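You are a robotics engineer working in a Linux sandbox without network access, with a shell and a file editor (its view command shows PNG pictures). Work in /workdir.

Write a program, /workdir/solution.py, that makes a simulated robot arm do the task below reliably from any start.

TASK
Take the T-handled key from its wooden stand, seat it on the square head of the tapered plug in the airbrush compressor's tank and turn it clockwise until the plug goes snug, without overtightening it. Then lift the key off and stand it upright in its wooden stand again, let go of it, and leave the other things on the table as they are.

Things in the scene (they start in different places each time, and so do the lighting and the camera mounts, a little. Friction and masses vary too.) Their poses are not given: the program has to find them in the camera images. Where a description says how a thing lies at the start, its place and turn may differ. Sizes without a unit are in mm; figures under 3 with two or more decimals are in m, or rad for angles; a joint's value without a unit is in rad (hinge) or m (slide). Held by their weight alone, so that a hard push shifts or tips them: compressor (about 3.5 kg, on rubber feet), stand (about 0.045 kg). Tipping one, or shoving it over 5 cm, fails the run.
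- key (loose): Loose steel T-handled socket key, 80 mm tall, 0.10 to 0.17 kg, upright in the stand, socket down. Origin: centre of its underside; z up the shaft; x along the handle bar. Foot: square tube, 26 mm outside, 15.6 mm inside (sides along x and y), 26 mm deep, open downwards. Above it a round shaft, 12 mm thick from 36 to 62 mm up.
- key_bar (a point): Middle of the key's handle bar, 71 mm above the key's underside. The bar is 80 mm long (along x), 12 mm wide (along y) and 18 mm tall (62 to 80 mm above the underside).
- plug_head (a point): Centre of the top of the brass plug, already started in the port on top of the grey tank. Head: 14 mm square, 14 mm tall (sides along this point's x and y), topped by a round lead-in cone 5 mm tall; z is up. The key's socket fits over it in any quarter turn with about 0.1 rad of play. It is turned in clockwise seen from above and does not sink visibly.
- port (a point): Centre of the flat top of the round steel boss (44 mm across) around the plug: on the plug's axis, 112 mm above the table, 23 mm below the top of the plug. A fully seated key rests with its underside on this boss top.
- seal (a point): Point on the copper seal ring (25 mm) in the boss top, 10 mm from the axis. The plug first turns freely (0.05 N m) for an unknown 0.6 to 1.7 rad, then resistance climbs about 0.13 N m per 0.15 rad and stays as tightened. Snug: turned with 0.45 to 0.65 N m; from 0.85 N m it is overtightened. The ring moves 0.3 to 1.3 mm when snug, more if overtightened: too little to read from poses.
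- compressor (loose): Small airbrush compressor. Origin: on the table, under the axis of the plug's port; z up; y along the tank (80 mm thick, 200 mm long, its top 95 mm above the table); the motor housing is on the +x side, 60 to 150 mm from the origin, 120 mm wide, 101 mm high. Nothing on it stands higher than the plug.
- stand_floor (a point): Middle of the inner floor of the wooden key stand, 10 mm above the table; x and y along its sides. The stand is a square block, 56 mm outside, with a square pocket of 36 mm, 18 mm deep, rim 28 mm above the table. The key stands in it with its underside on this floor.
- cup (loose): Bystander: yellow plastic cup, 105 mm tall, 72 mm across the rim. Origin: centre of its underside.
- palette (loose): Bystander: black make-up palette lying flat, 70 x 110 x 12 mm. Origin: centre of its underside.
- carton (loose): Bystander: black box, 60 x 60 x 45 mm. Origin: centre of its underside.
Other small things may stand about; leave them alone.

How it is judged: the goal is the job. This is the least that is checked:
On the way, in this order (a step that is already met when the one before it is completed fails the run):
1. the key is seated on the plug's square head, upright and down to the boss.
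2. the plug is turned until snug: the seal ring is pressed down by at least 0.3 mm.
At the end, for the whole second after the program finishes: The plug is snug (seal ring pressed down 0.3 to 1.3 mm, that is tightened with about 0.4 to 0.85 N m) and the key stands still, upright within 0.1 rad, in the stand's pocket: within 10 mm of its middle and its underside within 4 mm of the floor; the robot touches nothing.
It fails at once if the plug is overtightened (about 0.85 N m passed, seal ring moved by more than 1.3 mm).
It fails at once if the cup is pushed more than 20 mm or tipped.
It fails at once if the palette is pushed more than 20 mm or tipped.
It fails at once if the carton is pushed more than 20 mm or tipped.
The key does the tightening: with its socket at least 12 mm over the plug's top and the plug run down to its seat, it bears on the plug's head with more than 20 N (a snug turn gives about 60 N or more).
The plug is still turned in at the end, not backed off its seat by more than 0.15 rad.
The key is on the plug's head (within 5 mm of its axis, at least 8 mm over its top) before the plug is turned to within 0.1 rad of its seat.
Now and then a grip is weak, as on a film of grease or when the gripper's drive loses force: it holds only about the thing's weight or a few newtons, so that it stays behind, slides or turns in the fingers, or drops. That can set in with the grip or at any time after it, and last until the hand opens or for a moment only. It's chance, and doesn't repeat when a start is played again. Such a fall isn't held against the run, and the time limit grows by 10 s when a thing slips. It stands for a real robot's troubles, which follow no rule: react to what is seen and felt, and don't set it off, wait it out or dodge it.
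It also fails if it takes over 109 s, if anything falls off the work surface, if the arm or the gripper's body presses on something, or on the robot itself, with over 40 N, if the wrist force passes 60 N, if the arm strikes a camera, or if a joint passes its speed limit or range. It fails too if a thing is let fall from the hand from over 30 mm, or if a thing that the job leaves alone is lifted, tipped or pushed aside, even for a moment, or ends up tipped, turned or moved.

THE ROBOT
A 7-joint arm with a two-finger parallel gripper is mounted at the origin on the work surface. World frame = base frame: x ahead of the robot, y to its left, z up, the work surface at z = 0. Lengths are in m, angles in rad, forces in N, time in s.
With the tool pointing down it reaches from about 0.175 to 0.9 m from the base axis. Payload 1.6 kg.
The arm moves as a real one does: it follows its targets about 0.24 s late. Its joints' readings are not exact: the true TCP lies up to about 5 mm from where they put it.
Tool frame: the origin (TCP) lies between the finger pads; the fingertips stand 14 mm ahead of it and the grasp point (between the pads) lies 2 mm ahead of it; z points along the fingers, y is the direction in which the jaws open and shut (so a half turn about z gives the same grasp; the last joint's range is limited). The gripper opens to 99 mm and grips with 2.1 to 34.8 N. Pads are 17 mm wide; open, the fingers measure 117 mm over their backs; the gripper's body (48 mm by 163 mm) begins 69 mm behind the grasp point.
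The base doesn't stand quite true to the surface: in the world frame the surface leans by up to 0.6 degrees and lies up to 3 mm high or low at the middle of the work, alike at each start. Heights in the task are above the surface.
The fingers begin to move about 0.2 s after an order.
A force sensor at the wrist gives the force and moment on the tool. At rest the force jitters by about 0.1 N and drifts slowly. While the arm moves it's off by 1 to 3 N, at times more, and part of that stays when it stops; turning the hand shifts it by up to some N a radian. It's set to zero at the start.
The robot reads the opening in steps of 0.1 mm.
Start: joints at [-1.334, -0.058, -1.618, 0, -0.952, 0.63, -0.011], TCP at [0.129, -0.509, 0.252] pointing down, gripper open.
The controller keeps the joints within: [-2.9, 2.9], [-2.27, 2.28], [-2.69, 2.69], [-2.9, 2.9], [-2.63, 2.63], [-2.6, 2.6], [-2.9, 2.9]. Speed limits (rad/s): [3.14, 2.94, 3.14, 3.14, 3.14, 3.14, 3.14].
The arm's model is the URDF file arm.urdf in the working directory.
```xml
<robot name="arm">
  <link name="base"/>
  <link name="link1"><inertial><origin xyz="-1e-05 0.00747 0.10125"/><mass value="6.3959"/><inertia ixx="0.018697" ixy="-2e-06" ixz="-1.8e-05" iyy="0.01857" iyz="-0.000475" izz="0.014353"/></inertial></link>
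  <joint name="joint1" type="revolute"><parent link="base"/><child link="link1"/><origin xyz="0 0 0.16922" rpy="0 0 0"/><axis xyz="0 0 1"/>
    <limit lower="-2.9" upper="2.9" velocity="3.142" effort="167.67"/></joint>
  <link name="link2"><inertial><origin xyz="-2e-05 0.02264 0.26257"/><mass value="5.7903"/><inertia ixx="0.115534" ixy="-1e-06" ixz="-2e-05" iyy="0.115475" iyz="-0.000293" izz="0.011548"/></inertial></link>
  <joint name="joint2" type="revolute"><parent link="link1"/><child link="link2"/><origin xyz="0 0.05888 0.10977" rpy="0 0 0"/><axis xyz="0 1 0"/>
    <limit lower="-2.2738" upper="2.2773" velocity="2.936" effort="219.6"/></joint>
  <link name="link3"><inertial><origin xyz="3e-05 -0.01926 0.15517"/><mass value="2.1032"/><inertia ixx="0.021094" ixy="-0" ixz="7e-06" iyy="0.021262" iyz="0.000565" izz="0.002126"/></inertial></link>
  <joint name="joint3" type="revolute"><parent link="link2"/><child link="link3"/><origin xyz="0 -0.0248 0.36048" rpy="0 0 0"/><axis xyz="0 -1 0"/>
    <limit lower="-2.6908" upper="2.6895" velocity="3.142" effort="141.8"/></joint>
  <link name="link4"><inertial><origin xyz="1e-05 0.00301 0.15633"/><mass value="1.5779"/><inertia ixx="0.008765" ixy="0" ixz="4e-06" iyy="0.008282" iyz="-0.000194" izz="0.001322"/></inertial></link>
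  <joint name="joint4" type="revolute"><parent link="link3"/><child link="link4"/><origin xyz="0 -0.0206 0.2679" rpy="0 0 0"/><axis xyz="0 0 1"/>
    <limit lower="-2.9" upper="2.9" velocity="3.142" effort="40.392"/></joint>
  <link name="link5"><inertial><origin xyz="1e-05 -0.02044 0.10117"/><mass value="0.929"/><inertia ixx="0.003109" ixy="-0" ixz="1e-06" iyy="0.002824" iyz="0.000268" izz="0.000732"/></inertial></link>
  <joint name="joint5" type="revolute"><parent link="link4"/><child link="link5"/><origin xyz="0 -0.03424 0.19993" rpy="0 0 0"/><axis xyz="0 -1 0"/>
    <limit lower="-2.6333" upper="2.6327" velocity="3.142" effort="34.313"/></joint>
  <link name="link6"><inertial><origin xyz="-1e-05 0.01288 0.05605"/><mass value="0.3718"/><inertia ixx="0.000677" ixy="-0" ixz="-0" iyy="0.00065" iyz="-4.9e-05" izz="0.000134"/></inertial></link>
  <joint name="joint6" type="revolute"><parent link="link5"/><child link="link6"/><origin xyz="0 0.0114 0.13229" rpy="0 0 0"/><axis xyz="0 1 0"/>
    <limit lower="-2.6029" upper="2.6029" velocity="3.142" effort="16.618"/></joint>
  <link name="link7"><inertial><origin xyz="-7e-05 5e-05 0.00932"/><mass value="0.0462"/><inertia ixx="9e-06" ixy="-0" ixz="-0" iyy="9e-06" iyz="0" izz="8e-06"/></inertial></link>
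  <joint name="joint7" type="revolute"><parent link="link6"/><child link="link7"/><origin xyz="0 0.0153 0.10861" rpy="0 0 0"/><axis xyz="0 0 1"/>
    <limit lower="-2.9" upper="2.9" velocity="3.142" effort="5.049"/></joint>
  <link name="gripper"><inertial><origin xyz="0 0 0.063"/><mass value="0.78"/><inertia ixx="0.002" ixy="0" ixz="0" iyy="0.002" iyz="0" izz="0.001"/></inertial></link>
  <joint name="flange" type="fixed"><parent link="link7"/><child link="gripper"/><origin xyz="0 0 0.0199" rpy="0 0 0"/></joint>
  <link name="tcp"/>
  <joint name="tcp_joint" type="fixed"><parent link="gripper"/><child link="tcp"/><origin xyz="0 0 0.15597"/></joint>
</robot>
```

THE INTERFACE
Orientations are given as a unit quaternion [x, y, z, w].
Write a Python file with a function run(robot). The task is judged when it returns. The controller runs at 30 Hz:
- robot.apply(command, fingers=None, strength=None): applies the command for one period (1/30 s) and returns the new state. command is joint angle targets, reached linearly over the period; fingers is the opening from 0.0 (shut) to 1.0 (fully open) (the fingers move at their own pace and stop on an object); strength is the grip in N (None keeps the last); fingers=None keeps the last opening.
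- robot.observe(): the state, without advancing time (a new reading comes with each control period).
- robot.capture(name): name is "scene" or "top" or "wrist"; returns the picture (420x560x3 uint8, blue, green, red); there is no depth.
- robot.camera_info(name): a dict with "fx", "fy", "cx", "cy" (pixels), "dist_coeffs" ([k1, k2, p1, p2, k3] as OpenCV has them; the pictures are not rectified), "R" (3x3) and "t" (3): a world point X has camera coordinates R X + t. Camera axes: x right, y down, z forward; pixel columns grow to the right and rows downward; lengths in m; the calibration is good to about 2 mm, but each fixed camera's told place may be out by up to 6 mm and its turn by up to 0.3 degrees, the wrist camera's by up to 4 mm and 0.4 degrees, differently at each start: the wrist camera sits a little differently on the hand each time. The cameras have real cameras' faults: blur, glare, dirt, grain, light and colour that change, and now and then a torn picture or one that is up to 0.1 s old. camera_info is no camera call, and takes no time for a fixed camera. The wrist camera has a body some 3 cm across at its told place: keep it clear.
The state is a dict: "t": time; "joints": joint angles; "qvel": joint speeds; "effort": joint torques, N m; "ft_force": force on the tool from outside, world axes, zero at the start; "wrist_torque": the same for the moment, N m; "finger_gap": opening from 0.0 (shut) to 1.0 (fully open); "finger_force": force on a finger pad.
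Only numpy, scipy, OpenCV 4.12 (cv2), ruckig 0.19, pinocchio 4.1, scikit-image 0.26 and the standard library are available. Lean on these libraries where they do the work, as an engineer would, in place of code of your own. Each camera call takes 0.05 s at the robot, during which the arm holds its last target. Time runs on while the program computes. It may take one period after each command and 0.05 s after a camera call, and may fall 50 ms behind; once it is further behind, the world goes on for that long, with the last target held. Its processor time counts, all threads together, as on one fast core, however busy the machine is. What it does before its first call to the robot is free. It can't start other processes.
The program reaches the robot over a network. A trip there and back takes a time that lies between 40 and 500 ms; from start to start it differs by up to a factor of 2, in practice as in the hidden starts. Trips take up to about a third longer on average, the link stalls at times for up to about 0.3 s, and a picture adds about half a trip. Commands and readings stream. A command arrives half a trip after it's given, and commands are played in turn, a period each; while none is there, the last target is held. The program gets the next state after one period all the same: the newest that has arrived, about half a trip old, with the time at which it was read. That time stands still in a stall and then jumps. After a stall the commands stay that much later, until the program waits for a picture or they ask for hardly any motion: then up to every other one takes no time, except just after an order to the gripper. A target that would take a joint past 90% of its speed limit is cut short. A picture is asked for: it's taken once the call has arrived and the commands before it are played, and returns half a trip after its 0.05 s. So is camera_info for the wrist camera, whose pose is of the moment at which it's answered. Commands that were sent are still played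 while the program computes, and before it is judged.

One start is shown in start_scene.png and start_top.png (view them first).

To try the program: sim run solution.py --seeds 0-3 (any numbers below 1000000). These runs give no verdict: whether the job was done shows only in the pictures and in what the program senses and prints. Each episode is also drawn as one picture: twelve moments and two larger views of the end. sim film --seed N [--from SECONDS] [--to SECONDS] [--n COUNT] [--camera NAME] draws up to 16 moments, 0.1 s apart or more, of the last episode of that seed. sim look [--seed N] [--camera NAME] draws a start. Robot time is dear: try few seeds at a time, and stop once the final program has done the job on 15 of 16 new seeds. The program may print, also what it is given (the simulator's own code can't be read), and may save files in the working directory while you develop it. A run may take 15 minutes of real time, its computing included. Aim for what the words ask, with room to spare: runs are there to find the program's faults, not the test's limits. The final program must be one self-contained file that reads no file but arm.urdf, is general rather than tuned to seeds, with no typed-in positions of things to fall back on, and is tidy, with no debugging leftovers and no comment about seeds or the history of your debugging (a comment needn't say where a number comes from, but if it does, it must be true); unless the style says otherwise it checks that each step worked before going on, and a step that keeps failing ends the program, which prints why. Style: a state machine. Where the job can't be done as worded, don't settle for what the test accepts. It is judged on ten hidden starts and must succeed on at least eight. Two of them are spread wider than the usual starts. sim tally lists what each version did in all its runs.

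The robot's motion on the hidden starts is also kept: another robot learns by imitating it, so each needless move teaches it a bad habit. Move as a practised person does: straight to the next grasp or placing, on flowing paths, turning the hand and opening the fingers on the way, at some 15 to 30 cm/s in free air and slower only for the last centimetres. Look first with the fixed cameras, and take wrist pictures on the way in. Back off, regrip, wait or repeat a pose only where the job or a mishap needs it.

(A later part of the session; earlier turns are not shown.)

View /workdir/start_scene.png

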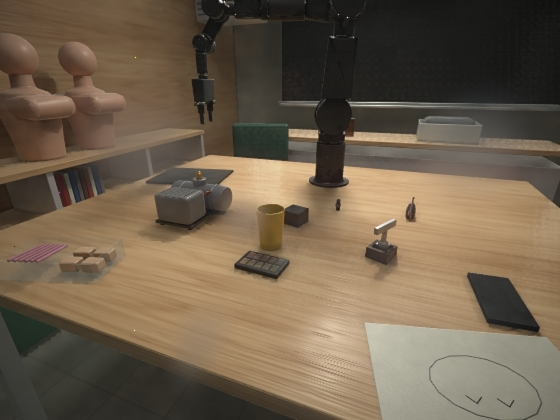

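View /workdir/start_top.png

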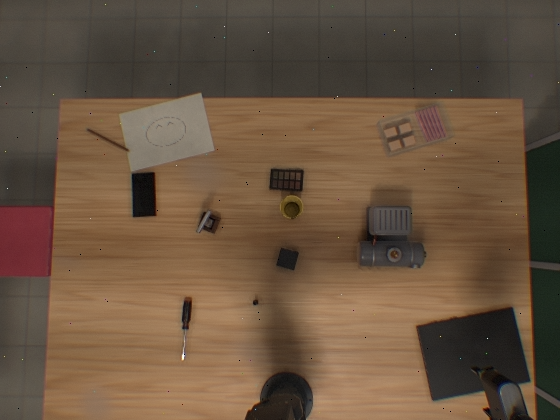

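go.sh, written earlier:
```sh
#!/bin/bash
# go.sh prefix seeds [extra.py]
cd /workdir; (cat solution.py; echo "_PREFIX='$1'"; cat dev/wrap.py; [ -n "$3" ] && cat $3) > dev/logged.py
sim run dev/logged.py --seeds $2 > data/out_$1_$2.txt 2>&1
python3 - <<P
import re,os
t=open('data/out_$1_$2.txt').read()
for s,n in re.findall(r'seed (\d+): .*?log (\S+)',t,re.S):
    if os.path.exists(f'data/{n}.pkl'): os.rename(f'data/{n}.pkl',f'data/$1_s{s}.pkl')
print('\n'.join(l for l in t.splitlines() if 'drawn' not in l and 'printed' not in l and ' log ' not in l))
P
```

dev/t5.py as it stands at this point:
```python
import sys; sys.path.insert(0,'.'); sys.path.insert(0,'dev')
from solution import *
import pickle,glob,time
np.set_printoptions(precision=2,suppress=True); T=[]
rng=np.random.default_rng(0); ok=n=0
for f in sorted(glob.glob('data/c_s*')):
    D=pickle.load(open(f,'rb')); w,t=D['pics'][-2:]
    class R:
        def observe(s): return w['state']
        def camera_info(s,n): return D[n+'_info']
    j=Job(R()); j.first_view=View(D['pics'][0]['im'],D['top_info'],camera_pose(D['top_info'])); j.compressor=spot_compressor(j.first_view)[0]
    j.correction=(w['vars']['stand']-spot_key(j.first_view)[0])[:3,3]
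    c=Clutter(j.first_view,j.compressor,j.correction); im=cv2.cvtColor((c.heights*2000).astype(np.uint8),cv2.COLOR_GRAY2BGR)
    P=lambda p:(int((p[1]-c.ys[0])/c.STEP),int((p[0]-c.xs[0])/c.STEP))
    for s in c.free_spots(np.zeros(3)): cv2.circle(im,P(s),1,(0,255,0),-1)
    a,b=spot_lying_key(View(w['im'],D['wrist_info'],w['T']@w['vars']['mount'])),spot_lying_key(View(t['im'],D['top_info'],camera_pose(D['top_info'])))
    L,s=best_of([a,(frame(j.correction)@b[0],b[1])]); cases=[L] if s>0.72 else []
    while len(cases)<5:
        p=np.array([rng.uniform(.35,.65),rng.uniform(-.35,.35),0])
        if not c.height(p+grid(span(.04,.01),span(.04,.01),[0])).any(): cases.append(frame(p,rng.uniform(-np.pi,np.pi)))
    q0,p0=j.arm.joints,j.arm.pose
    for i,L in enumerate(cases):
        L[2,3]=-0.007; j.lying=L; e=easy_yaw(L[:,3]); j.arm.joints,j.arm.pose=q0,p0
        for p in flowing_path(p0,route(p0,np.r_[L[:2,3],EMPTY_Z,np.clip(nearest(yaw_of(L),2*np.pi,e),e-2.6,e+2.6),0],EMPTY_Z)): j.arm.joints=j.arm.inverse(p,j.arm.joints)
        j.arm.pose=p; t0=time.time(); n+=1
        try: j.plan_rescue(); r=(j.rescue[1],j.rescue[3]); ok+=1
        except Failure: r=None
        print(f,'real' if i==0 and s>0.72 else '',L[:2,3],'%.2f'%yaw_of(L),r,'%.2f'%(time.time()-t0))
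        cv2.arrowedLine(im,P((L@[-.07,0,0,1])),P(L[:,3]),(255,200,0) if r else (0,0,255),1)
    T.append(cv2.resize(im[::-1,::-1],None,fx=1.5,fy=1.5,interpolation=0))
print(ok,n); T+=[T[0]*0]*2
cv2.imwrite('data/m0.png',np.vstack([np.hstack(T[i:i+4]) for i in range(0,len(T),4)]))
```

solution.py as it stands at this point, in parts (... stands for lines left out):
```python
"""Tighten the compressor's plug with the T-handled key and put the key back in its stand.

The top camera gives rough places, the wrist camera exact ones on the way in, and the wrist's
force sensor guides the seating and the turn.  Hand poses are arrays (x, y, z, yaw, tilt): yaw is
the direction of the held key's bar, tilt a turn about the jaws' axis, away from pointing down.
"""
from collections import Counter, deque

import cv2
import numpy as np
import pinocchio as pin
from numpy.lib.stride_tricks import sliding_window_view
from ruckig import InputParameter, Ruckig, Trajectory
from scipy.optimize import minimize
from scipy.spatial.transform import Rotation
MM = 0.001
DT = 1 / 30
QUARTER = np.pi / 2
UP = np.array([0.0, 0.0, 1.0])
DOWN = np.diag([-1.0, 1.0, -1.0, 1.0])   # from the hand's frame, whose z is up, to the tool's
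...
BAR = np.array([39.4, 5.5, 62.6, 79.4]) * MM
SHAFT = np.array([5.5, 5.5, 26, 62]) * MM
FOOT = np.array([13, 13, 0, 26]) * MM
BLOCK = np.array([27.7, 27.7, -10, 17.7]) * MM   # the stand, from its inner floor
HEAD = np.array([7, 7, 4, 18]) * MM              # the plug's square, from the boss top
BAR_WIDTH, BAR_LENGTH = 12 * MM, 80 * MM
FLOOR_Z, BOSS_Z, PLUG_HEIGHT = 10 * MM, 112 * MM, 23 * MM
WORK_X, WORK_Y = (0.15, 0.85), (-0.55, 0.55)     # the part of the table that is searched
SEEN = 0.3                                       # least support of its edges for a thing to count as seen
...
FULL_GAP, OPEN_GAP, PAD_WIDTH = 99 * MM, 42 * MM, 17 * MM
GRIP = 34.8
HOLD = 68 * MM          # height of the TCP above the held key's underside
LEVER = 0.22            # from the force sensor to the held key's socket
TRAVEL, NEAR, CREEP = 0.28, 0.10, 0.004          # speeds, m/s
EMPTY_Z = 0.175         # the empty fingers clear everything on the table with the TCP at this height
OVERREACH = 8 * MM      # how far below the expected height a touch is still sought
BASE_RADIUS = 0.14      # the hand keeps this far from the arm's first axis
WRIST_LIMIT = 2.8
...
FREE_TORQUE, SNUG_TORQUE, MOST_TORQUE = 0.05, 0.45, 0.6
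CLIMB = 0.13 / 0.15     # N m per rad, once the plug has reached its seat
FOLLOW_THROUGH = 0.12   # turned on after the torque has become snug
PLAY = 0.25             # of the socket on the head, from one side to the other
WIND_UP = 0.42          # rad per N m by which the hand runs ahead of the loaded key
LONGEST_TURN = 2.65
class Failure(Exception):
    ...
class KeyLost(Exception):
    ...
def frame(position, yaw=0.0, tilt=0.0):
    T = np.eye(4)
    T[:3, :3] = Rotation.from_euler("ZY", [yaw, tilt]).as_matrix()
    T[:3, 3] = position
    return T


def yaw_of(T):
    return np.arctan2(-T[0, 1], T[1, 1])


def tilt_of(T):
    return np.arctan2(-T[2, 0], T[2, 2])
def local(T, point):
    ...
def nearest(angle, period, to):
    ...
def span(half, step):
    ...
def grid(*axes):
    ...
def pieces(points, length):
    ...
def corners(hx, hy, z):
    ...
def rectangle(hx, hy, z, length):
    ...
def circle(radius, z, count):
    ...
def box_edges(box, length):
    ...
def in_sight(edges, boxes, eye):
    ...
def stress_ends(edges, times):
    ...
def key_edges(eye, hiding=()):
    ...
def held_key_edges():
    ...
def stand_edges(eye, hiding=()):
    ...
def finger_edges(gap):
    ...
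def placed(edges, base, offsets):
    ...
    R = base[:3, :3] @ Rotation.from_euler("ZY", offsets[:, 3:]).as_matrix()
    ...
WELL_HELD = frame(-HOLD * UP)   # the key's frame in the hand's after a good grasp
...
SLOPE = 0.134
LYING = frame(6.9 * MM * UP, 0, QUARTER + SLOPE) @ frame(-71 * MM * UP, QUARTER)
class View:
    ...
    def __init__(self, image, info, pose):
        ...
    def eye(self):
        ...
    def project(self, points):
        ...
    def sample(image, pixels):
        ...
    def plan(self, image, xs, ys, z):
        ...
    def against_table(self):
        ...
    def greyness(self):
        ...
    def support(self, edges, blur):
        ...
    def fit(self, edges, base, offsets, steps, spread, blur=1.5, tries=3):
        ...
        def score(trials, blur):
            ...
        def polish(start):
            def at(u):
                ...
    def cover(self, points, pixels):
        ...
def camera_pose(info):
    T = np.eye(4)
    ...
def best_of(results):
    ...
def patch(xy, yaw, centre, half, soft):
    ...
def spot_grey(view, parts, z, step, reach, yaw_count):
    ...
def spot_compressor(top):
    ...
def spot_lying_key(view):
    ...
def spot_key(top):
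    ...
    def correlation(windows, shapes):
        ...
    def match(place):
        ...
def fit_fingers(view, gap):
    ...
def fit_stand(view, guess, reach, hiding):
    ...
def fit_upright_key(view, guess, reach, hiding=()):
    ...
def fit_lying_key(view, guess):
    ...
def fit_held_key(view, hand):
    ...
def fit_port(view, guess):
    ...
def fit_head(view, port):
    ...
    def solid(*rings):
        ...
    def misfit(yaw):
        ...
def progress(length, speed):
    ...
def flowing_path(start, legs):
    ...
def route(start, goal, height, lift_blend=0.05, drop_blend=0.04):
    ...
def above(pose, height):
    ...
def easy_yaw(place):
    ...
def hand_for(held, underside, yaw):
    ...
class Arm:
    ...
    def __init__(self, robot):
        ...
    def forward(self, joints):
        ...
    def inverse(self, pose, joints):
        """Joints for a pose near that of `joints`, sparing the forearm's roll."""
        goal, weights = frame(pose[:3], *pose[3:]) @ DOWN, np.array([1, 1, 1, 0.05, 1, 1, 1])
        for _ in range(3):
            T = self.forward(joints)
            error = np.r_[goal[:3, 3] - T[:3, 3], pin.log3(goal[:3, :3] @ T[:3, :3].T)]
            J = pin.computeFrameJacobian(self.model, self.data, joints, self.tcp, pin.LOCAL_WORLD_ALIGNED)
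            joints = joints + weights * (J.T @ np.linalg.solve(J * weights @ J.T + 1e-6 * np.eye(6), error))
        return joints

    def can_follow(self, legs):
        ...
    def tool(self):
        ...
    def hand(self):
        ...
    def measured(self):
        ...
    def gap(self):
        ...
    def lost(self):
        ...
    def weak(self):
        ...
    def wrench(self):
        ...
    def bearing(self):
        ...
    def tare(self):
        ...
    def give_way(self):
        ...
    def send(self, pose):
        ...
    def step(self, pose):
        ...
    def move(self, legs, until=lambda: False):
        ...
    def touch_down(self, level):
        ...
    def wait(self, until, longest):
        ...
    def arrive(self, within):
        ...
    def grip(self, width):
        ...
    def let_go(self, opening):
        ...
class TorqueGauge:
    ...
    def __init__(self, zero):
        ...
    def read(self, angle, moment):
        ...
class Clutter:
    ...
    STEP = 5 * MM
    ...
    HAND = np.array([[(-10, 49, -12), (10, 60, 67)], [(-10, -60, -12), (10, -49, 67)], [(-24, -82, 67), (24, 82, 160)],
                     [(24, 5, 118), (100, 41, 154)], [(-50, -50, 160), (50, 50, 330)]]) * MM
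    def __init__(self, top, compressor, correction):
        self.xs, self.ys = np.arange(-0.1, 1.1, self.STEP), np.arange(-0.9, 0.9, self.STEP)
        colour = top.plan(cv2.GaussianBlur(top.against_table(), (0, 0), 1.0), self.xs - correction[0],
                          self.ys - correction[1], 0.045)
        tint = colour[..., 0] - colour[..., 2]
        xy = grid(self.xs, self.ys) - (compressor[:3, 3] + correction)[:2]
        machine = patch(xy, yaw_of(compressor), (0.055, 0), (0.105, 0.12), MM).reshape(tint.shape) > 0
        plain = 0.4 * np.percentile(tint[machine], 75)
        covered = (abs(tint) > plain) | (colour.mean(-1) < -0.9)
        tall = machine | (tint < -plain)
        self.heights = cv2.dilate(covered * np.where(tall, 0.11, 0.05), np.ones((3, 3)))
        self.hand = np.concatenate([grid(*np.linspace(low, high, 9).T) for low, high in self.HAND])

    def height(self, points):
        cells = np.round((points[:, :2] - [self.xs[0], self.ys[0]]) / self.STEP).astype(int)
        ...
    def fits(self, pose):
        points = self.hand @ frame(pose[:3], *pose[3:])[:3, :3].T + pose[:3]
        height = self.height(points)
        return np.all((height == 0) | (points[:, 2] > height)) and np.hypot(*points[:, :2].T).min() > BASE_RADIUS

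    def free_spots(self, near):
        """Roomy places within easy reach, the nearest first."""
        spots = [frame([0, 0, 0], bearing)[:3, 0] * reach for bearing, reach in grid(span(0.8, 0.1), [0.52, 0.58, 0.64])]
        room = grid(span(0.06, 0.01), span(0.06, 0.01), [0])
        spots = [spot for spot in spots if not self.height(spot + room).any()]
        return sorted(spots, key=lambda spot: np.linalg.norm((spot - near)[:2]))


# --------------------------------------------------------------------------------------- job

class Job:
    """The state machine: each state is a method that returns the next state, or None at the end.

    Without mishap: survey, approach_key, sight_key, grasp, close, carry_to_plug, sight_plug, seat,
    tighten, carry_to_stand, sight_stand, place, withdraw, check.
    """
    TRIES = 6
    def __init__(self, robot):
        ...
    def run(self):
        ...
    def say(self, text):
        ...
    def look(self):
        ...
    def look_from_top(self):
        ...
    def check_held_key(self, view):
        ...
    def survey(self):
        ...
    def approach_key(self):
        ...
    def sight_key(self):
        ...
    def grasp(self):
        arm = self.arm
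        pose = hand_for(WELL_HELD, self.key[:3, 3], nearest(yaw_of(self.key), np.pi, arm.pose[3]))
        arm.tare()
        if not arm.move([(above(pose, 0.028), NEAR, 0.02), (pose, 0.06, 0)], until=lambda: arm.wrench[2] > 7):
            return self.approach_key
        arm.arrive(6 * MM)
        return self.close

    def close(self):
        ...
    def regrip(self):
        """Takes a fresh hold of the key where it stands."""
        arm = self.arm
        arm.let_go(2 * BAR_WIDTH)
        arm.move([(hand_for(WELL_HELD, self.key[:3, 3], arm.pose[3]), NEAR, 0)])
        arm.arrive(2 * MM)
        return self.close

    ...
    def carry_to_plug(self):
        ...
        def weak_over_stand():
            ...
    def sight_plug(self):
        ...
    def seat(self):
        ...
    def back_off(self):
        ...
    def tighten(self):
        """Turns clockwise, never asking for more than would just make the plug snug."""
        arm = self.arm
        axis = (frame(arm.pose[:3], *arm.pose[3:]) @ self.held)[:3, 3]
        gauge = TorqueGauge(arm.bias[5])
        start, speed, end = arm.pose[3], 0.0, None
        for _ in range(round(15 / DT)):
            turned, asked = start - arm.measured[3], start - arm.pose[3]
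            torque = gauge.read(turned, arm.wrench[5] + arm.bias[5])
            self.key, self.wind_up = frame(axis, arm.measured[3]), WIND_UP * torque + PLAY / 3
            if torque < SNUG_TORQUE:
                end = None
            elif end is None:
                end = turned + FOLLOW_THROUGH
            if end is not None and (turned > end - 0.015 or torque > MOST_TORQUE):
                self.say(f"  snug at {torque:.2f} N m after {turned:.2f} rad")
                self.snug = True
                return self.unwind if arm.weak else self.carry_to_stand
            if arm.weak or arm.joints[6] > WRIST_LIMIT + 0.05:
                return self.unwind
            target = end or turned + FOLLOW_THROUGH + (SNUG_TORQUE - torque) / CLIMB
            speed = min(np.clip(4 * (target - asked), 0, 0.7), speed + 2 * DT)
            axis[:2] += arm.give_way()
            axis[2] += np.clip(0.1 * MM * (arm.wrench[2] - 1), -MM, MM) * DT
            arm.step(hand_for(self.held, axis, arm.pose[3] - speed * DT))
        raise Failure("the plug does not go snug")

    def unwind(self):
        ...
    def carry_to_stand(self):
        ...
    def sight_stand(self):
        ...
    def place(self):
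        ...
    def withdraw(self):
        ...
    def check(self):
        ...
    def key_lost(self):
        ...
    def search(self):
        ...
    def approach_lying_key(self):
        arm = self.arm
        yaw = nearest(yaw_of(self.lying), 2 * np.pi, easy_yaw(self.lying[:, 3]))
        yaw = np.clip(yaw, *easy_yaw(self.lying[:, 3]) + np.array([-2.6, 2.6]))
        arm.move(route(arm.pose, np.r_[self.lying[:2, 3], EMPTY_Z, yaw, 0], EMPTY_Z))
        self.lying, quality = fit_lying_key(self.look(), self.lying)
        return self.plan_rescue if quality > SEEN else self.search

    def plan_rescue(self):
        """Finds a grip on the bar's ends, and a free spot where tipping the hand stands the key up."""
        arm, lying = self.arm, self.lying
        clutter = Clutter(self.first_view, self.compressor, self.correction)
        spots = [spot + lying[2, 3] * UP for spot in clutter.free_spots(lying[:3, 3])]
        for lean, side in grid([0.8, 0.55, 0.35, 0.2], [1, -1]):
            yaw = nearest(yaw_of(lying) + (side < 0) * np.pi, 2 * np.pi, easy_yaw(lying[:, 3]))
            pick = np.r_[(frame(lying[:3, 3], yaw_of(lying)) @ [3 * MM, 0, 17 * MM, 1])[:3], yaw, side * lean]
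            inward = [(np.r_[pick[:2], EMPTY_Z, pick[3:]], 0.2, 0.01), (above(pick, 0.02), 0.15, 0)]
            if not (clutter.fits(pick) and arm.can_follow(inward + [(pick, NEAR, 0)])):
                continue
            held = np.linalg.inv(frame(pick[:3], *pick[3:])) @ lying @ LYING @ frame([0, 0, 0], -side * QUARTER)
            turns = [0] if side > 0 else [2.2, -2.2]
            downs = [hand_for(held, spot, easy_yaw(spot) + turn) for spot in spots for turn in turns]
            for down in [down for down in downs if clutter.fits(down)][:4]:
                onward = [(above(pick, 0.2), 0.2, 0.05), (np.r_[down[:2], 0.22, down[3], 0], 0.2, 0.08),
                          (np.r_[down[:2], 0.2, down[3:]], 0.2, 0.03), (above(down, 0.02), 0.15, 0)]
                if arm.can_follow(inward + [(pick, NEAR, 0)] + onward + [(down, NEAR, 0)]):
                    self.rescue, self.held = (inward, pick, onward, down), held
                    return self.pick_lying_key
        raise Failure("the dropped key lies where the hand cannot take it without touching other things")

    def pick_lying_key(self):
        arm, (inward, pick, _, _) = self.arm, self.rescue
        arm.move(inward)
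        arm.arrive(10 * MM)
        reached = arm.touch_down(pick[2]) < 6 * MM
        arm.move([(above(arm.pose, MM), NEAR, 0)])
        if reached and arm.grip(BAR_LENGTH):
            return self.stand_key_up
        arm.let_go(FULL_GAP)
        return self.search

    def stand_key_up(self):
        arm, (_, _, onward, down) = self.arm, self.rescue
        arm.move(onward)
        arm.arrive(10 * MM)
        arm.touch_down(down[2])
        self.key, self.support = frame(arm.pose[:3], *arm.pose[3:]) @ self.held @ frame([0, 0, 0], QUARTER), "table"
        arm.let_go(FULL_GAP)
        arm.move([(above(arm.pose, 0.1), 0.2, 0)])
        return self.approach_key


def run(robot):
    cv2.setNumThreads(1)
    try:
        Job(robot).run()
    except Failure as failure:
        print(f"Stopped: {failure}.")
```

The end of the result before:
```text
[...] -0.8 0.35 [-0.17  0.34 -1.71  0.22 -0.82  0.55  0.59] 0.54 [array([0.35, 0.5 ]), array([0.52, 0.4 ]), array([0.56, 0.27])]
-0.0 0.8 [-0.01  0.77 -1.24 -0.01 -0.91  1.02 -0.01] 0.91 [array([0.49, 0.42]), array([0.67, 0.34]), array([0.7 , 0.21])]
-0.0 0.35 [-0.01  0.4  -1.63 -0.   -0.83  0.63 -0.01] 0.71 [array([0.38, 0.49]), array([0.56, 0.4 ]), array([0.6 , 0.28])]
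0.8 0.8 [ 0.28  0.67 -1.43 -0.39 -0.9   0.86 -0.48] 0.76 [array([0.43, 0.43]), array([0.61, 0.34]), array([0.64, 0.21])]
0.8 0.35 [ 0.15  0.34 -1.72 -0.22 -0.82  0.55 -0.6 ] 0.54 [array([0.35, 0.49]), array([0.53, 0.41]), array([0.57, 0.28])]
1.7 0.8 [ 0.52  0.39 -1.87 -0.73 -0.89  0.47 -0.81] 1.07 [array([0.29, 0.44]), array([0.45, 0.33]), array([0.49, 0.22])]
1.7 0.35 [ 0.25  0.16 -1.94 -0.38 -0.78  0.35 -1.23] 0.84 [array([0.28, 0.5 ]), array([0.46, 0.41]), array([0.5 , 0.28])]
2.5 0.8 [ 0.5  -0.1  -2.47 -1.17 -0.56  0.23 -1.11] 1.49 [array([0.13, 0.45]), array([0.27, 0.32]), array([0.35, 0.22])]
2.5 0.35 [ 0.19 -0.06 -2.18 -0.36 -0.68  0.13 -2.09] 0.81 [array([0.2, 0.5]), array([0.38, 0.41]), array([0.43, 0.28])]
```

```bash
cd /workdir; python3 - <<'E'
s=open('solution.py').read()
a=s.index("    def plan_rescue"); b=s.index("def run(robot)")
s=s[:a]+'''    def plan_rescue(self):
        arm = self.arm
        for width, pick, downs in rescue_options(self.lying, Clutter(self.first_view, self.compressor, self.correction)):
            inward = [(np.r_[pick[:2], EMPTY_Z, pick[3:]], 0.2, 0.01), (above(pick, 0.02), 0.15, 0)]
            for down in downs[:6] if arm.can_follow(inward) else []:
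                onward = [(above(pick, 0.2), 0.2, 0.05), (np.r_[down[:2], 0.22, down[3], 0], 0.2, 0.08),
                          (np.r_[down[:2], 0.2, down[3:]], 0.2, 0.03), (above(down, 0.02), 0.15, 0)]
                if arm.can_follow(inward + onward + [(down, NEAR, 0)]):
                    self.rescue = Rescue(width, inward, pick, onward, down)
                    return self.pick_lying_key
        raise Failure("the dropped key lies where the hand cannot take it without touching other things")

    def pick_lying_key(self):
        arm, rescue = self.arm, self.rescue
        arm.opening = min(rescue.width + 0.03, FULL_GAP)
        arm.move(rescue.inward)
        arm.arrive(10 * MM)
        reached = arm.touch_down(rescue.pick[2]) < 6 * MM
        arm.move([(above(arm.pose, MM), NEAR, 0)])
        if reached and arm.grip(rescue.width):
            return self.set_key_down
        arm.let_go(FULL_GAP)
        return self.search

    def set_key_down(self):
        arm, rescue = self.arm, self.rescue
        arm.move(rescue.onward)
        arm.arrive(10 * MM)
        arm.touch_down(rescue.down[2])
        moved = hand_frame(rescue.down) @ np.linalg.inv(hand_frame(rescue.pick)) @ self.lying
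        arm.let_go(min(rescue.width + 0.03, FULL_GAP))
        arm.move([(above(arm.pose, 0.1), 0.2, 0)])
        if rescue.width == BAR_LENGTH:
            self.key, self.support = moved @ LYING, "table"
            return self.approach_key
        self.lying = moved
        return self.approach_lying_key


'''+s[b:]
s=s.replace('''# --------------------------------------------------------------------------------------- job
''','''Rescue = namedtuple("Rescue", "width inward pick onward down")


def rescue_options(lying, clutter):
    """Ways to take a key that lies flat, best first: (width gripped, hand pose, poses to set it down).

    Gripped by the bar's ends, the key is stood up by tipping the hand.  If its bar is boxed in,
    it is taken by the foot and laid down where there is room.
    """
    def hand_on(key, along, side, lean):
        place = (frame(key[:3, 3], yaw_of(key)) @ [along, 0, 17 * MM, 1])[:3]
        return np.r_[place, nearest(yaw_of(key) + (side < 0) * np.pi, 2 * np.pi, easy_yaw(place)), side * lean]

    # The arm leans its hand most easily to the side or away from its base.
    spots = [frame(spot + lying[2, 3] * UP, easy_yaw(spot) + turn)
             for spot in clutter.free_spots(lying[:3, 3]) for turn in (1.2, -1.2, 0.7, -0.7)]
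    for lean, side in grid([0.8, 0.55, 0.35, 0.2], [1, -1]):
        pick = hand_on(lying, 3 * MM, side, lean)
        if clutter.fits(pick):
            held = np.linalg.inv(hand_frame(pick)) @ lying @ LYING @ frame([0, 0, 0], -side * QUARTER)
            downs = [hand_for(held, spot[:3, 3], hand_on(spot, 0, -side, 0)[3]) for spot in spots]
            yield BAR_LENGTH, pick, list(filter(clutter.fits, downs))
    roomy = [spot for spot in spots if clutter.fits(hand_on(spot, 3 * MM, 1, 0.55))]
    for lean, side in grid([0, -0.4], [1, -1]):
        pick = hand_on(lying, -57 * MM, side, lean)
        if clutter.fits(pick):
            yield 2 * FOOT[0], pick, list(filter(clutter.fits, (hand_on(spot, -57 * MM, side, lean) for spot in roomy)))


# --------------------------------------------------------------------------------------- job
''')
s=s.replace("import Counter, deque","import Counter, deque, namedtuple")
s=s.replace('''def yaw_of(''','''def hand_frame(pose):
    return frame(pose[:3], *pose[3:])


def yaw_of(''')
s=s.replace("frame(pose[:3], *pose[3:]) @ DOWN","hand_frame(pose) @ DOWN").replace("frame(arm.pose[:3], *arm.pose[3:])","hand_frame(arm.pose)")
s=s.replace('''        points = self.hand @ frame(pose[:3], *pose[3:])[:3, :3].T + pose[:3]
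        height = self.height(points)
        return np.all((height == 0) | (points[:, 2] > height)) and np.hypot(*points[:, :2].T).min() > BASE_RADIUS
''','''        points = self.hand @ hand_frame(pose)[:3, :3].T + pose[:3]
        room = points[:, 2] - self.table_z - self.height(points)
        return np.all(room > self.margins) and np.hypot(*points[:, :2].T).min() > BASE_RADIUS
''')
s=s.replace('''for low, high in self.HAND])
''','''for low, high in self.HAND])
        self.margins = np.where(self.hand[:, 2] < 0.06, -5 * MM, 10 * MM)   # only the fingers go down to the table
        self.table_z = correction[2]
''')
s=s.replace('''        arm = self.arm
        yaw = nearest(yaw_of(self.lying), 2 * np.pi, easy_yaw(self.lying[:, 3]))
        yaw = np.clip(yaw, *easy_yaw(self.lying[:, 3]) + np.array([-2.6, 2.6]))
''','''        arm, easy = self.arm, easy_yaw(self.lying[:, 3])
        yaw = np.clip(nearest(yaw_of(self.lying), 2 * np.pi, easy), easy - 2.6, easy + 2.6)
        arm.opening = FULL_GAP
''')
open('solution.py','w').write(s)
E
sed -i 's/r=(j.rescue\[1\],j.rescue\[3\])/r=(j.rescue.width,j.rescue.pick,j.rescue.down)/' dev/t5.py; python3 dev/t5.py
```

```text
data/c_s21.pkl real [ 0.27 -0.1 ] -0.13 (0.08, array([ 0.27, -0.1 ,  0.01, -0.13,  0.8 ]), array([ 0.37, -0.37,  0.07, -2.74, -0.9 ])) 0.04
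data/c_s21.pkl  [ 0.36 -0.34] 1.97 (0.08, array([ 0.36, -0.34,  0.01,  1.97,  0.55]), array([ 0.36, -0.38,  0.07,  1.64, -1.15])) 0.07
data/c_s21.pkl  [0.62 0.07] 1.44 None 0.03
data/c_s21.pkl  [0.51 0.3 ] 1.98 (0.08, array([0.51, 0.31, 0.01, 1.98, 0.8 ]), array([ 0.51,  0.29,  0.07, -1.44, -0.9 ])) 0.04
data/c_s21.pkl  [0.35 0.25] -2.93 (np.float64(0.026000000000000002), array([0.41, 0.26, 0.01, 3.35, 0.  ]), array([0.44, 0.24, 0.01, 1.8 , 0.  ])) 0.05
data/c_s22.pkl real [0.48 0.2 ] 1.96 None 0.02
data/c_s22.pkl  [0.55 0.1 ] 0.72 None 0.02
data/c_s22.pkl  [0.64 0.13] 0.95 None 0.02
data/c_s22.pkl  [ 0.56 -0.08] -2.29 (0.08, array([ 0.55, -0.08,  0.01, -2.29,  0.55]), array([ 0.57, -0.12,  0.07,  2.24, -1.15])) 0.04
data/c_s22.pkl  [ 0.62 -0.19] 0.77 (0.08, array([ 0.62, -0.19,  0.01, -2.37, -0.8 ]), array([ 0.63, -0.14,  0.07, -1.4 ,  0.9 ])) 0.04
data/c_s23.pkl real [ 0.5  -0.13] -1.70 None 0.03
data/c_s23.pkl  [0.38 0.23] 1.80 (np.float64(0.026000000000000002), array([0.39, 0.18, 0.01, 1.8 , 0.  ]), array([0.44, 0.24, 0.01, 1.8 , 0.  ])) 0.07
data/c_s23.pkl  [0.42 0.26] -2.77 (np.float64(0.026000000000000002), array([ 0.47,  0.28,  0.01,  0.37, -0.  ]), array([ 0.44,  0.24,  0.01, -1.34, -0.  ])) 0.08
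data/c_s23.pkl  [0.49 0.21] -1.69 (0.08, array([ 0.48,  0.2 ,  0.01, -1.69,  0.55]), array([ 0.49,  0.2 ,  0.07,  2.84, -1.15])) 0.04
data/c_s23.pkl  [ 0.37 -0.07] -1.89 (0.08, array([ 0.36, -0.07,  0.01, -1.89,  0.8 ]), array([ 0.5 ,  0.16,  0.07, -1.64, -0.9 ])) 0.04
data/c_s24.pkl real [0.41 0.16] 1.83 (np.float64(0.026000000000000002), array([0.43, 0.1 , 0.01, 1.83, 0.  ]), array([ 0.6 , -0.18,  0.01,  1.  ,  0.  ])) 0.04
data/c_s24.pkl  [0.38 0.06] -1.26 (0.08, array([ 0.38,  0.05,  0.01, -1.26,  0.55]), array([ 0.63, -0.12,  0.07, -2.14, -1.15])) 0.03
data/c_s24.pkl  [ 0.63 -0.09] -2.48 (np.float64(0.026000000000000002), array([ 0.68, -0.06,  0.01, -2.48,  0.  ]), array([ 0.6 , -0.18,  0.01,  1.  ,  0.  ])) 0.04
data/c_s24.pkl  [ 0.63 -0.03] 1.62 (np.float64(0.026000000000000002), array([ 0.64, -0.08,  0.01,  1.62, -0.4 ]), array([ 0.6 , -0.18,  0.01,  1.  , -0.4 ])) 0.04
data/c_s24.pkl  [ 0.63 -0.27] 1.44 (0.08, array([ 0.63, -0.27,  0.01,  1.44,  0.8 ]), array([ 0.62, -0.18,  0.07, -2.24, -0.9 ])) 0.04
data/c_s25.pkl real [ 0.49 -0.24] -1.44 (np.float64(0.026000000000000002), array([ 0.48, -0.18,  0.01, -1.44,  0.  ]), array([ 0.47, -0.06,  0.01, -0.9 ,  0.  ])) 0.05
data/c_s25.pkl  [0.63 0.33] -3.05 (0.08, array([0.63, 0.33, 0.01, 3.23, 0.8 ]), array([ 0.57,  0.3 ,  0.07,  2.44, -0.9 ])) 0.04
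data/c_s25.pkl  [0.61 0.34] 2.87 (np.float64(0.026000000000000002), array([0.66, 0.32, 0.01, 2.87, 0.  ]), array([0.57, 0.25, 0.01, 1.7 , 0.  ])) 0.05
data/c_s25.pkl  [0.39 0.33] 2.45 None 0.03
data/c_s25.pkl  [ 0.63 -0.16] 0.24 None 0.03
data/c_s26.pkl  [0.48 0.3 ] -2.89 (0.08, array([0.48, 0.3 , 0.01, 3.4 , 0.55]), array([ 0.48,  0.34,  0.07, -1.34, -1.15])) 0.04
data/c_s26.pkl  [0.35 0.18] 0.08 (0.08, array([0.36, 0.18, 0.01, 0.08, 0.55]), array([ 0.43,  0.3 ,  0.07, -1.34, -1.15])) 0.05
data/c_s26.pkl  [ 0.39 -0.15] 0.54 (np.float64(0.026000000000000002), array([ 0.34, -0.18,  0.01,  0.54,  0.  ]), array([ 0.42, -0.28,  0.01, -1.9 ,  0.  ])) 0.05
data/c_s26.pkl  [0.54 0.32] -0.82 (0.08, array([ 0.54,  0.32,  0.01, -0.82,  0.55]), array([ 0.57,  0.3 ,  0.07,  2.44, -1.15])) 0.04
data/c_s26.pkl  [0.47 0.29] -2.87 (0.08, array([0.47, 0.29, 0.01, 3.41, 0.55]), array([ 0.48,  0.34,  0.07, -1.34, -1.15])) 0.04
data/c_s27.pkl real [0.48 0.31] 1.31 (0.08, array([0.48, 0.31, 0.01, 1.31, 0.55]), array([ 0.48,  0.34,  0.07, -1.34, -1.15])) 0.05
data/c_s27.pkl  [ 0.6  -0.34] -0.85 (0.08, array([ 0.6 , -0.35,  0.01, -0.85,  0.8 ]), array([ 0.57, -0.3 ,  0.07, -2.44, -0.9 ])) 0.05
data/c_s27.pkl  [0.43 0.14] 2.79 (0.08, array([0.43, 0.14, 0.01, 2.79, 0.8 ]), array([ 0.46,  0.26,  0.07, -1.44, -0.9 ])) 0.05
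data/c_s27.pkl  [0.39 0.26] -2.77 (np.float64(0.026000000000000002), array([ 0.44,  0.28,  0.01,  0.37, -0.  ]), array([ 0.44,  0.24,  0.01, -1.34, -0.  ])) 0.08
data/c_s27.pkl  [ 0.46 -0.05] -0.07 None 0.03
data/c_s28.pkl  [0.64 0.19] -1.20 (0.08, array([ 0.64,  0.19,  0.01, -1.2 ,  0.55]), array([ 0.62,  0.2 ,  0.07, -2.14, -1.15])) 0.04
data/c_s28.pkl  [0.43 0.25] 2.40 (0.08, array([ 0.43,  0.26,  0.01, -0.75, -0.55]), array([0.46, 0.26, 0.07, 1.7 , 1.15])) 0.04
data/c_s28.pkl  [ 0.5  -0.11] 3.11 None 0.03
data/c_s28.pkl  [0.61 0.22] 1.05 (0.08, array([0.62, 0.22, 0.01, 1.05, 0.55]), array([ 0.62,  0.2 ,  0.07, -2.14, -1.15])) 0.04
data/c_s28.pkl  [0.55 0.15] -2.09 (0.08, array([ 0.55,  0.15,  0.01, -2.09,  0.2 ]), array([ 0.46,  0.26,  0.07, -1.44, -1.5 ])) 0.05
data/c_s29.pkl  [0.47 0.29] 0.39 (0.08, array([0.47, 0.29, 0.01, 0.39, 0.8 ]), array([ 0.43,  0.3 ,  0.07, -1.34, -0.9 ])) 0.04
data/c_s29.pkl  [0.58 0.33] 0.56 (np.float64(0.026000000000000002), array([0.53, 0.3 , 0.01, 0.56, 0.  ]), array([ 0.52,  0.34,  0.01, -0.7 ,  0.  ])) 0.06
data/c_s29.pkl  [ 0.64 -0.3 ] -0.00 (0.08, array([ 0.64, -0.3 ,  0.01, -0.  ,  0.8 ]), array([ 0.44, -0.47,  0.07,  1.14, -0.9 ])) 0.04
data/c_s29.pkl  [0.47 0.26] -0.17 None 0.03
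data/c_s29.pkl  [0.62 0.19] 2.61 (0.08, array([0.62, 0.19, 0.01, 2.61, 0.55]), array([ 0.62,  0.2 ,  0.07, -2.14, -1.15])) 0.04
data/c_s30.pkl real [0.48 0.29] 1.05 (0.08, array([0.48, 0.29, 0.01, 1.05, 0.55]), array([ 0.48,  0.34,  0.07, -1.34, -1.15])) 0.03
data/c_s30.pkl  [0.4  0.12] -1.14 (0.08, array([ 0.4 ,  0.12,  0.01, -1.14,  0.55]), array([ 0.55,  0.18,  0.07, -1.64, -1.15])) 0.03
data/c_s30.pkl  [0.5  0.34] -1.99 (0.08, array([ 0.5 ,  0.34,  0.01, -1.99,  0.55]), array([ 0.48,  0.34,  0.07, -1.34, -1.15])) 0.04
data/c_s30.pkl  [0.64 0.21] -0.12 (0.08, array([ 0.64,  0.21,  0.01,  3.02, -0.8 ]), array([0.61, 0.2 , 0.07, 1.5 , 0.9 ])) 0.04
data/c_s30.pkl  [0.55 0.29] -2.73 (0.08, array([ 0.54,  0.29,  0.01,  0.41, -0.55]), array([ 0.57,  0.3 ,  0.07, -0.7 ,  1.15])) 0.06
40 50
```

```bash
cd /workdir; python3 - <<'E'
s=open('solution.py').read()
s=s.replace("        tall = machine | (tint < -plain)\n","        tall = machine | (cv2.medianBlur(tint, 5) < -plain)   # the cup is the one yellow thing\n")
open('solution.py','w').write(s)
E
cat > dev/inj.py <<'E'
_ap = _R.apply
_inj = dict(n=0, done=False)
def _apply(s, q, f=None, g=None):
    if not _inj['done'] and (_LOG['tag'] == _STATE or _inj['n'] >= _AT):
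        _inj['n'] += 1
        if _inj['n'] == _AT: print('INJECT', _KIND, _STATE, _AT)
        if _inj['n'] >= _AT:
            if _KIND == 'drop':
                f = 0.135; _inj['done'] = _inj['n'] > _AT + 5
            elif _KIND == 'weak':
                if f > 0.15: _inj['done'] = True
                else: g = _FORCE
    return _ap(s, q, f, g)
_R.apply = _apply
E
cat > dev/inj.sh <<'E'
#!/bin/bash
# inj.sh prefix seeds kind state at force
cd /workdir; (echo "_KIND,_STATE,_AT,_FORCE='$3','$4',$5,${6:-10}"; cat dev/inj.py) > dev/_i.py; dev/go.sh $1 $2 dev/_i.py
E
chmod +x dev/inj.sh; dev/go.sh e 17-18; dev/inj.sh f 31-33 drop carry_to_plug 45
```

```text
seed 17: ran (31.67 s, 0.76 s of it while the program computed)
  peaks (forces smoothed over 0.04 s; joint_speed as a share of its limit): {'wrist_N': 11.82, 'joint_speed': 0.29}
      0.1 s  survey
                spot_compressor [462.0, -202.0, 0.0] yaw 0.10 tilt -0.000 0.86
                spot_key [438.0, 330.0, 10.0] yaw -0.00 tilt 0.000 0.91
      0.7 s  approach_key
      4.7 s  sight_key
                fit_fingers [-2.9, 1.4, -1.6] yaw -0.00 tilt -0.000 0.74
                fit_stand [440.9, 322.7, 4.9] yaw 0.11 tilt -0.000 0.46
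                fit_upright_key [439.0, 321.2, 4.8] yaw -0.01 tilt -0.000 0.50
      5.7 s  grasp
      7.2 s  close
      8.0 s  carry_to_plug
     11.1 s  sight_plug
                fit_held_key [-0.5, 0.0, -68.7] yaw -0.00 tilt -0.001 0.52
                fit_port [463.2, -211.9, 105.0] 0.57
                fit_head 0.32724923474893675 0.33
     12.1 s  seat
     16.3 s  tighten
     19.6 s    snug at 0.51 N m after 1.53 rad
     19.6 s  carry_to_stand
     23.9 s  sight_stand
                fit_held_key [-0.1, -0.0, -68.6] yaw -0.00 tilt -0.005 0.47
                fit_stand [440.5, 322.1, 4.3] yaw 0.13 tilt -0.000 0.41
     24.8 s  place
                touch 0.1
     28.1 s  withdraw
     29.3 s  check
                fit_upright_key [440.6, 322.0, 5.1] yaw 0.12 tilt -0.000 0.50
     30.3 s    done: the key stands 0.1 mm from the middle of its stand
seed 18: ran (33.09 s, 0.78 s of it while the program computed)
  peaks (forces smoothed over 0.04 s; joint_speed as a share of its limit): {'wrist_N': 13.94, 'joint_speed': 0.22}
      0.1 s  survey
                spot_compressor [624.0, 182.0, 0.0] yaw -0.31 tilt 0.000 0.81
                spot_key [470.0, -106.0, 10.0] yaw 0.21 tilt -0.000 1.07
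      0.7 s  approach_key
      3.3 s  sight_key
                fit_fingers [1.4, 0.1, -2.4] yaw -0.00 tilt -0.000 0.59
                fit_stand [463.6, -110.0, 4.1] yaw 0.08 tilt -0.000 0.32
                fit_upright_key [459.4, -112.1, -1.8] yaw 0.19 tilt -0.000 0.38
      4.5 s  grasp
      5.8 s  close
      6.6 s  carry_to_plug
      9.0 s  sight_plug
                fit_held_key [-1.0, 0.5, -73.2] yaw -0.00 tilt 0.003 0.36
      9.9 s    the key has moved in the fingers
                fit_port [626.6, 174.8, 104.3] 0.47
                fit_head 1.0799224746714913 0.39
      9.9 s  seat
     16.1 s  regrip
     16.9 s  close
     17.5 s  tighten
     20.8 s    snug at 0.49 N m after 1.55 rad
     20.8 s  carry_to_stand
     24.3 s  sight_stand
                fit_held_key [1.7, -0.3, -73.9] yaw -0.00 tilt -0.042 0.33
     25.0 s    the key has moved in the fingers
                fit_stand [461.9, -110.1, 0.8] yaw 0.11 tilt -0.000 0.35
     25.0 s  place
                touch -5.5
     29.6 s  withdraw
     30.9 s  check
                fit_upright_key [458.6, -110.9, -2.0] yaw 0.10 tilt -0.000 0.37
     31.7 s    done: the key stands 3.4 mm from the middle of its stand
2 run
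seed 31: ran (81.07 s, 2.06 s of it while the program computed)
  peaks (forces smoothed over 0.04 s; joint_speed as a share of its limit): {'wrist_N': 22.06, 'joint_speed': 0.74}
      0.1 s  survey
                spot_compressor [414.0, 164.0, 0.0] yaw 0.10 tilt -0.000 0.79
                spot_key [622.0, -198.0, 10.0] yaw -0.31 tilt 0.000 1.08
      0.6 s  approach_key
      3.5 s  sight_key
                fit_fingers [-2.6, -2.1, 0.4] yaw -0.00 tilt -0.000 0.72
                fit_stand [614.6, -204.3, 3.0] yaw -0.41 tilt -0.000 0.51
                fit_upright_key [613.9, -203.4, 0.8] yaw -0.36 tilt -0.000 0.55
      4.4 s  grasp
      5.8 s  close
      6.6 s  carry_to_plug
    INJECT drop carry_to_plug 45
      8.9 s  key_lost
      8.9 s  search
                spot_lying_key [417.9, -114.4, 0.0] yaw 2.75 tilt -0.000 0.75
                spot_lying_key [234.9, 353.6, 0.0] yaw 2.75 tilt -0.000 0.61
     11.6 s  approach_lying_key
                fit_lying_key [422.5, -119.3, -9.4] yaw 2.77 tilt 0.158 0.47
     15.0 s  plan_rescue
     15.1 s  pick_lying_key
                touch 0.7
     22.5 s  set_key_down
                touch 1.4
     30.4 s  approach_lying_key
                fit_lying_key [496.2, -156.5, -12.4] yaw -1.54 tilt 0.006 0.47
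     34.5 s  plan_rescue
     34.5 s  pick_lying_key
                touch 4.9
     39.1 s  set_key_down
                touch 4.2
     48.9 s  approach_key
     51.1 s  sight_key
                fit_upright_key [493.2, -154.7, -12.8] yaw -3.09 tilt -0.001 0.44
     52.0 s  grasp
     53.4 s  close
     54.1 s  carry_to_plug
     56.7 s  sight_plug
                fit_held_key [3.0, -0.3, -69.6] yaw 0.00 tilt -0.041 0.45
     57.5 s    the key has moved in the fingers
                fit_port [404.1, 159.0, 103.8] 0.58
                fit_head 1.1780972450961724 0.26
     57.5 s  seat
     63.0 s  regrip
     64.2 s  close
     64.9 s  tighten
     68.7 s    snug at 0.53 N m after 1.85 rad
     68.7 s  carry_to_stand
     72.6 s  sight_stand
                fit_held_key [-0.1, -0.1, -66.4] yaw -0.00 tilt 0.006 0.44
                fit_stand [614.2, -204.5, 3.2] yaw -0.40 tilt -0.000 0.46
     73.9 s  place
                touch -1.6
     77.6 s  withdraw
     78.9 s  check
                fit_upright_key [614.6, -204.7, 1.4] yaw -0.43 tilt -0.000 0.54
     79.6 s    done: the key stands 0.5 mm from the middle of its stand
seed 32: ran (61.93 s, 2.27 s of it while the program computed)
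  peaks (forces smoothed over 0.04 s; joint_speed as a share of its limit): {'wrist_N': 11.56, 'joint_speed': 0.7}
      0.1 s  survey
                spot_compressor [612.0, 278.0, 0.0] yaw -0.10 tilt 0.000 0.75
                spot_key [438.0, -178.0, 10.0] yaw 0.21 tilt -0.000 1.05
      0.6 s  approach_key
      3.0 s  sight_key
                fit_fingers [-1.1, 1.1, -1.3] yaw 0.00 tilt -0.000 0.73
                fit_stand [438.9, -188.9, 4.2] yaw 0.19 tilt -0.000 0.50
                fit_upright_key [433.3, -190.6, 2.6] yaw 0.27 tilt -0.000 0.50
      3.9 s  grasp
      5.2 s  close
      6.0 s  carry_to_plug
      6.5 s    the grip is weak
      6.5 s  carry_to_stand
      7.2 s  sight_stand
      7.4 s  key_lost
      7.4 s  approach_key
      7.7 s  sight_key
                fit_stand [438.4, -189.4, 1.5] yaw 0.19 tilt -0.000 0.53
                fit_upright_key [436.5, -188.7, 0.0] yaw 0.25 tilt -0.000 0.47
      8.3 s  grasp
      9.6 s  close
     10.4 s  carry_to_plug
     10.9 s    the grip is weak
     10.9 s  carry_to_stand
     11.6 s  sight_stand
     11.7 s  key_lost
     11.7 s  approach_key
     12.0 s  sight_key
                fit_stand [438.0, -189.1, 1.8] yaw 0.19 tilt -0.000 0.53
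                fit_upright_key [435.5, -187.8, 0.1] yaw 0.23 tilt -0.000 0.45
     12.5 s  grasp
     13.8 s  close
     14.6 s  carry_to_plug
    INJECT drop carry_to_plug 45
     16.1 s  key_lost
     16.1 s  approach_key
     17.2 s  sight_key
                fit_stand [435.8, -189.1, -2.6] yaw 0.20 tilt -0.000 0.41
                fit_upright_key [442.3, -190.4, -2.2] yaw 0.51 tilt -0.000 0.28
     18.1 s  search
                spot_lying_key [447.5, -250.1, 0.0] yaw -1.31 tilt -0.000 0.83
                spot_lying_key [215.2, 353.3, 0.0] yaw 3.01 tilt -0.000 0.58
     20.9 s  approach_lying_key
                fit_lying_key [452.6, -253.8, -10.6] yaw -1.39 tilt 0.011 0.43
     23.0 s  plan_rescue
     23.0 s  pick_lying_key
                touch 2.5
     28.4 s  set_key_down
                touch 3.8
     36.2 s  approach_key
     38.2 s  sight_key
                fit_upright_key [420.5, -292.8, -10.2] yaw -0.78 tilt 0.000 0.28
     39.0 s  sight_key
                fit_upright_key [421.1, -293.5, -10.9] yaw -0.78 tilt 0.000 0.28
     39.5 s  search
                spot_lying_key [409.2, -304.2, 0.0] yaw -2.49 tilt -0.000 0.94
                spot_lying_key [215.2, 353.3, 0.0] yaw 3.01 tilt -0.000 0.57
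     42.8 s  approach_lying_key
                fit_lying_key [412.5, -309.7, -10.6] yaw -2.46 tilt 0.021 0.46
     45.9 s  plan_rescue
     45.9 s  pick_lying_key
                touch 2.7
     51.2 s  set_key_down
                touch 2.3
     58.4 s  approach_key
    Stopped: the step 'sight_key' keeps failing.
seed 33: ran (27.27 s, 1.43 s of it while the program computed)
  peaks (forces smoothed over 0.04 s; joint_speed as a share of its limit): {'wrist_N': 1.77, 'joint_speed': 0.29}
      0.1 s  survey
                spot_compressor [462.0, 212.0, 0.0] yaw -0.00 tilt -0.000 0.84
                spot_key [574.0, -138.0, 10.0] yaw -0.00 tilt 0.000 1.10
      0.6 s  approach_key
      3.4 s  sight_key
                fit_fingers [-4.1, 0.5, 0.9] yaw 0.00 tilt -0.000 0.75
                fit_stand [573.5, -137.8, 4.0] yaw 0.04 tilt -0.000 0.46
                fit_upright_key [572.8, -139.4, 1.1] yaw -0.07 tilt -0.000 0.54
      4.4 s  grasp
      5.7 s  close
      6.5 s  carry_to_plug
    INJECT drop carry_to_plug 45
      9.0 s  key_lost
      9.0 s  search
                spot_lying_key [497.7, 89.8, 0.0] yaw 1.70 tilt -0.000 0.67
                spot_lying_key [707.7, 71.8, 0.0] yaw 1.70 tilt -0.000 0.55
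     11.5 s  search
                spot_lying_key [494.7, 92.8, 0.0] yaw 1.70 tilt -0.000 0.54
                spot_lying_key [497.7, 92.8, 0.0] yaw 1.70 tilt -0.000 0.57
     14.3 s  search
                spot_lying_key [500.7, 86.8, 0.0] yaw 1.70 tilt -0.000 0.60
                spot_lying_key [186.0, 336.0, 0.0] yaw 1.57 tilt -0.000 0.58
     17.6 s  search
                spot_lying_key [497.7, 92.8, 0.0] yaw 1.70 tilt -0.000 0.67
                spot_lying_key [707.7, 71.8, 0.0] yaw 1.70 tilt -0.000 0.56
     20.1 s  search
                spot_lying_key [494.7, 92.8, 0.0] yaw 1.70 tilt -0.000 0.54
                spot_lying_key [497.7, 92.8, 0.0] yaw 1.70 tilt -0.000 0.57
     22.6 s  search
                spot_lying_key [500.7, 86.8, 0.0] yaw 1.70 tilt -0.000 0.59
                spot_lying_key [186.0, 336.0, 0.0] yaw 1.57 tilt -0.000 0.59
    Stopped: the step 'search' keeps failing.
3 run
```

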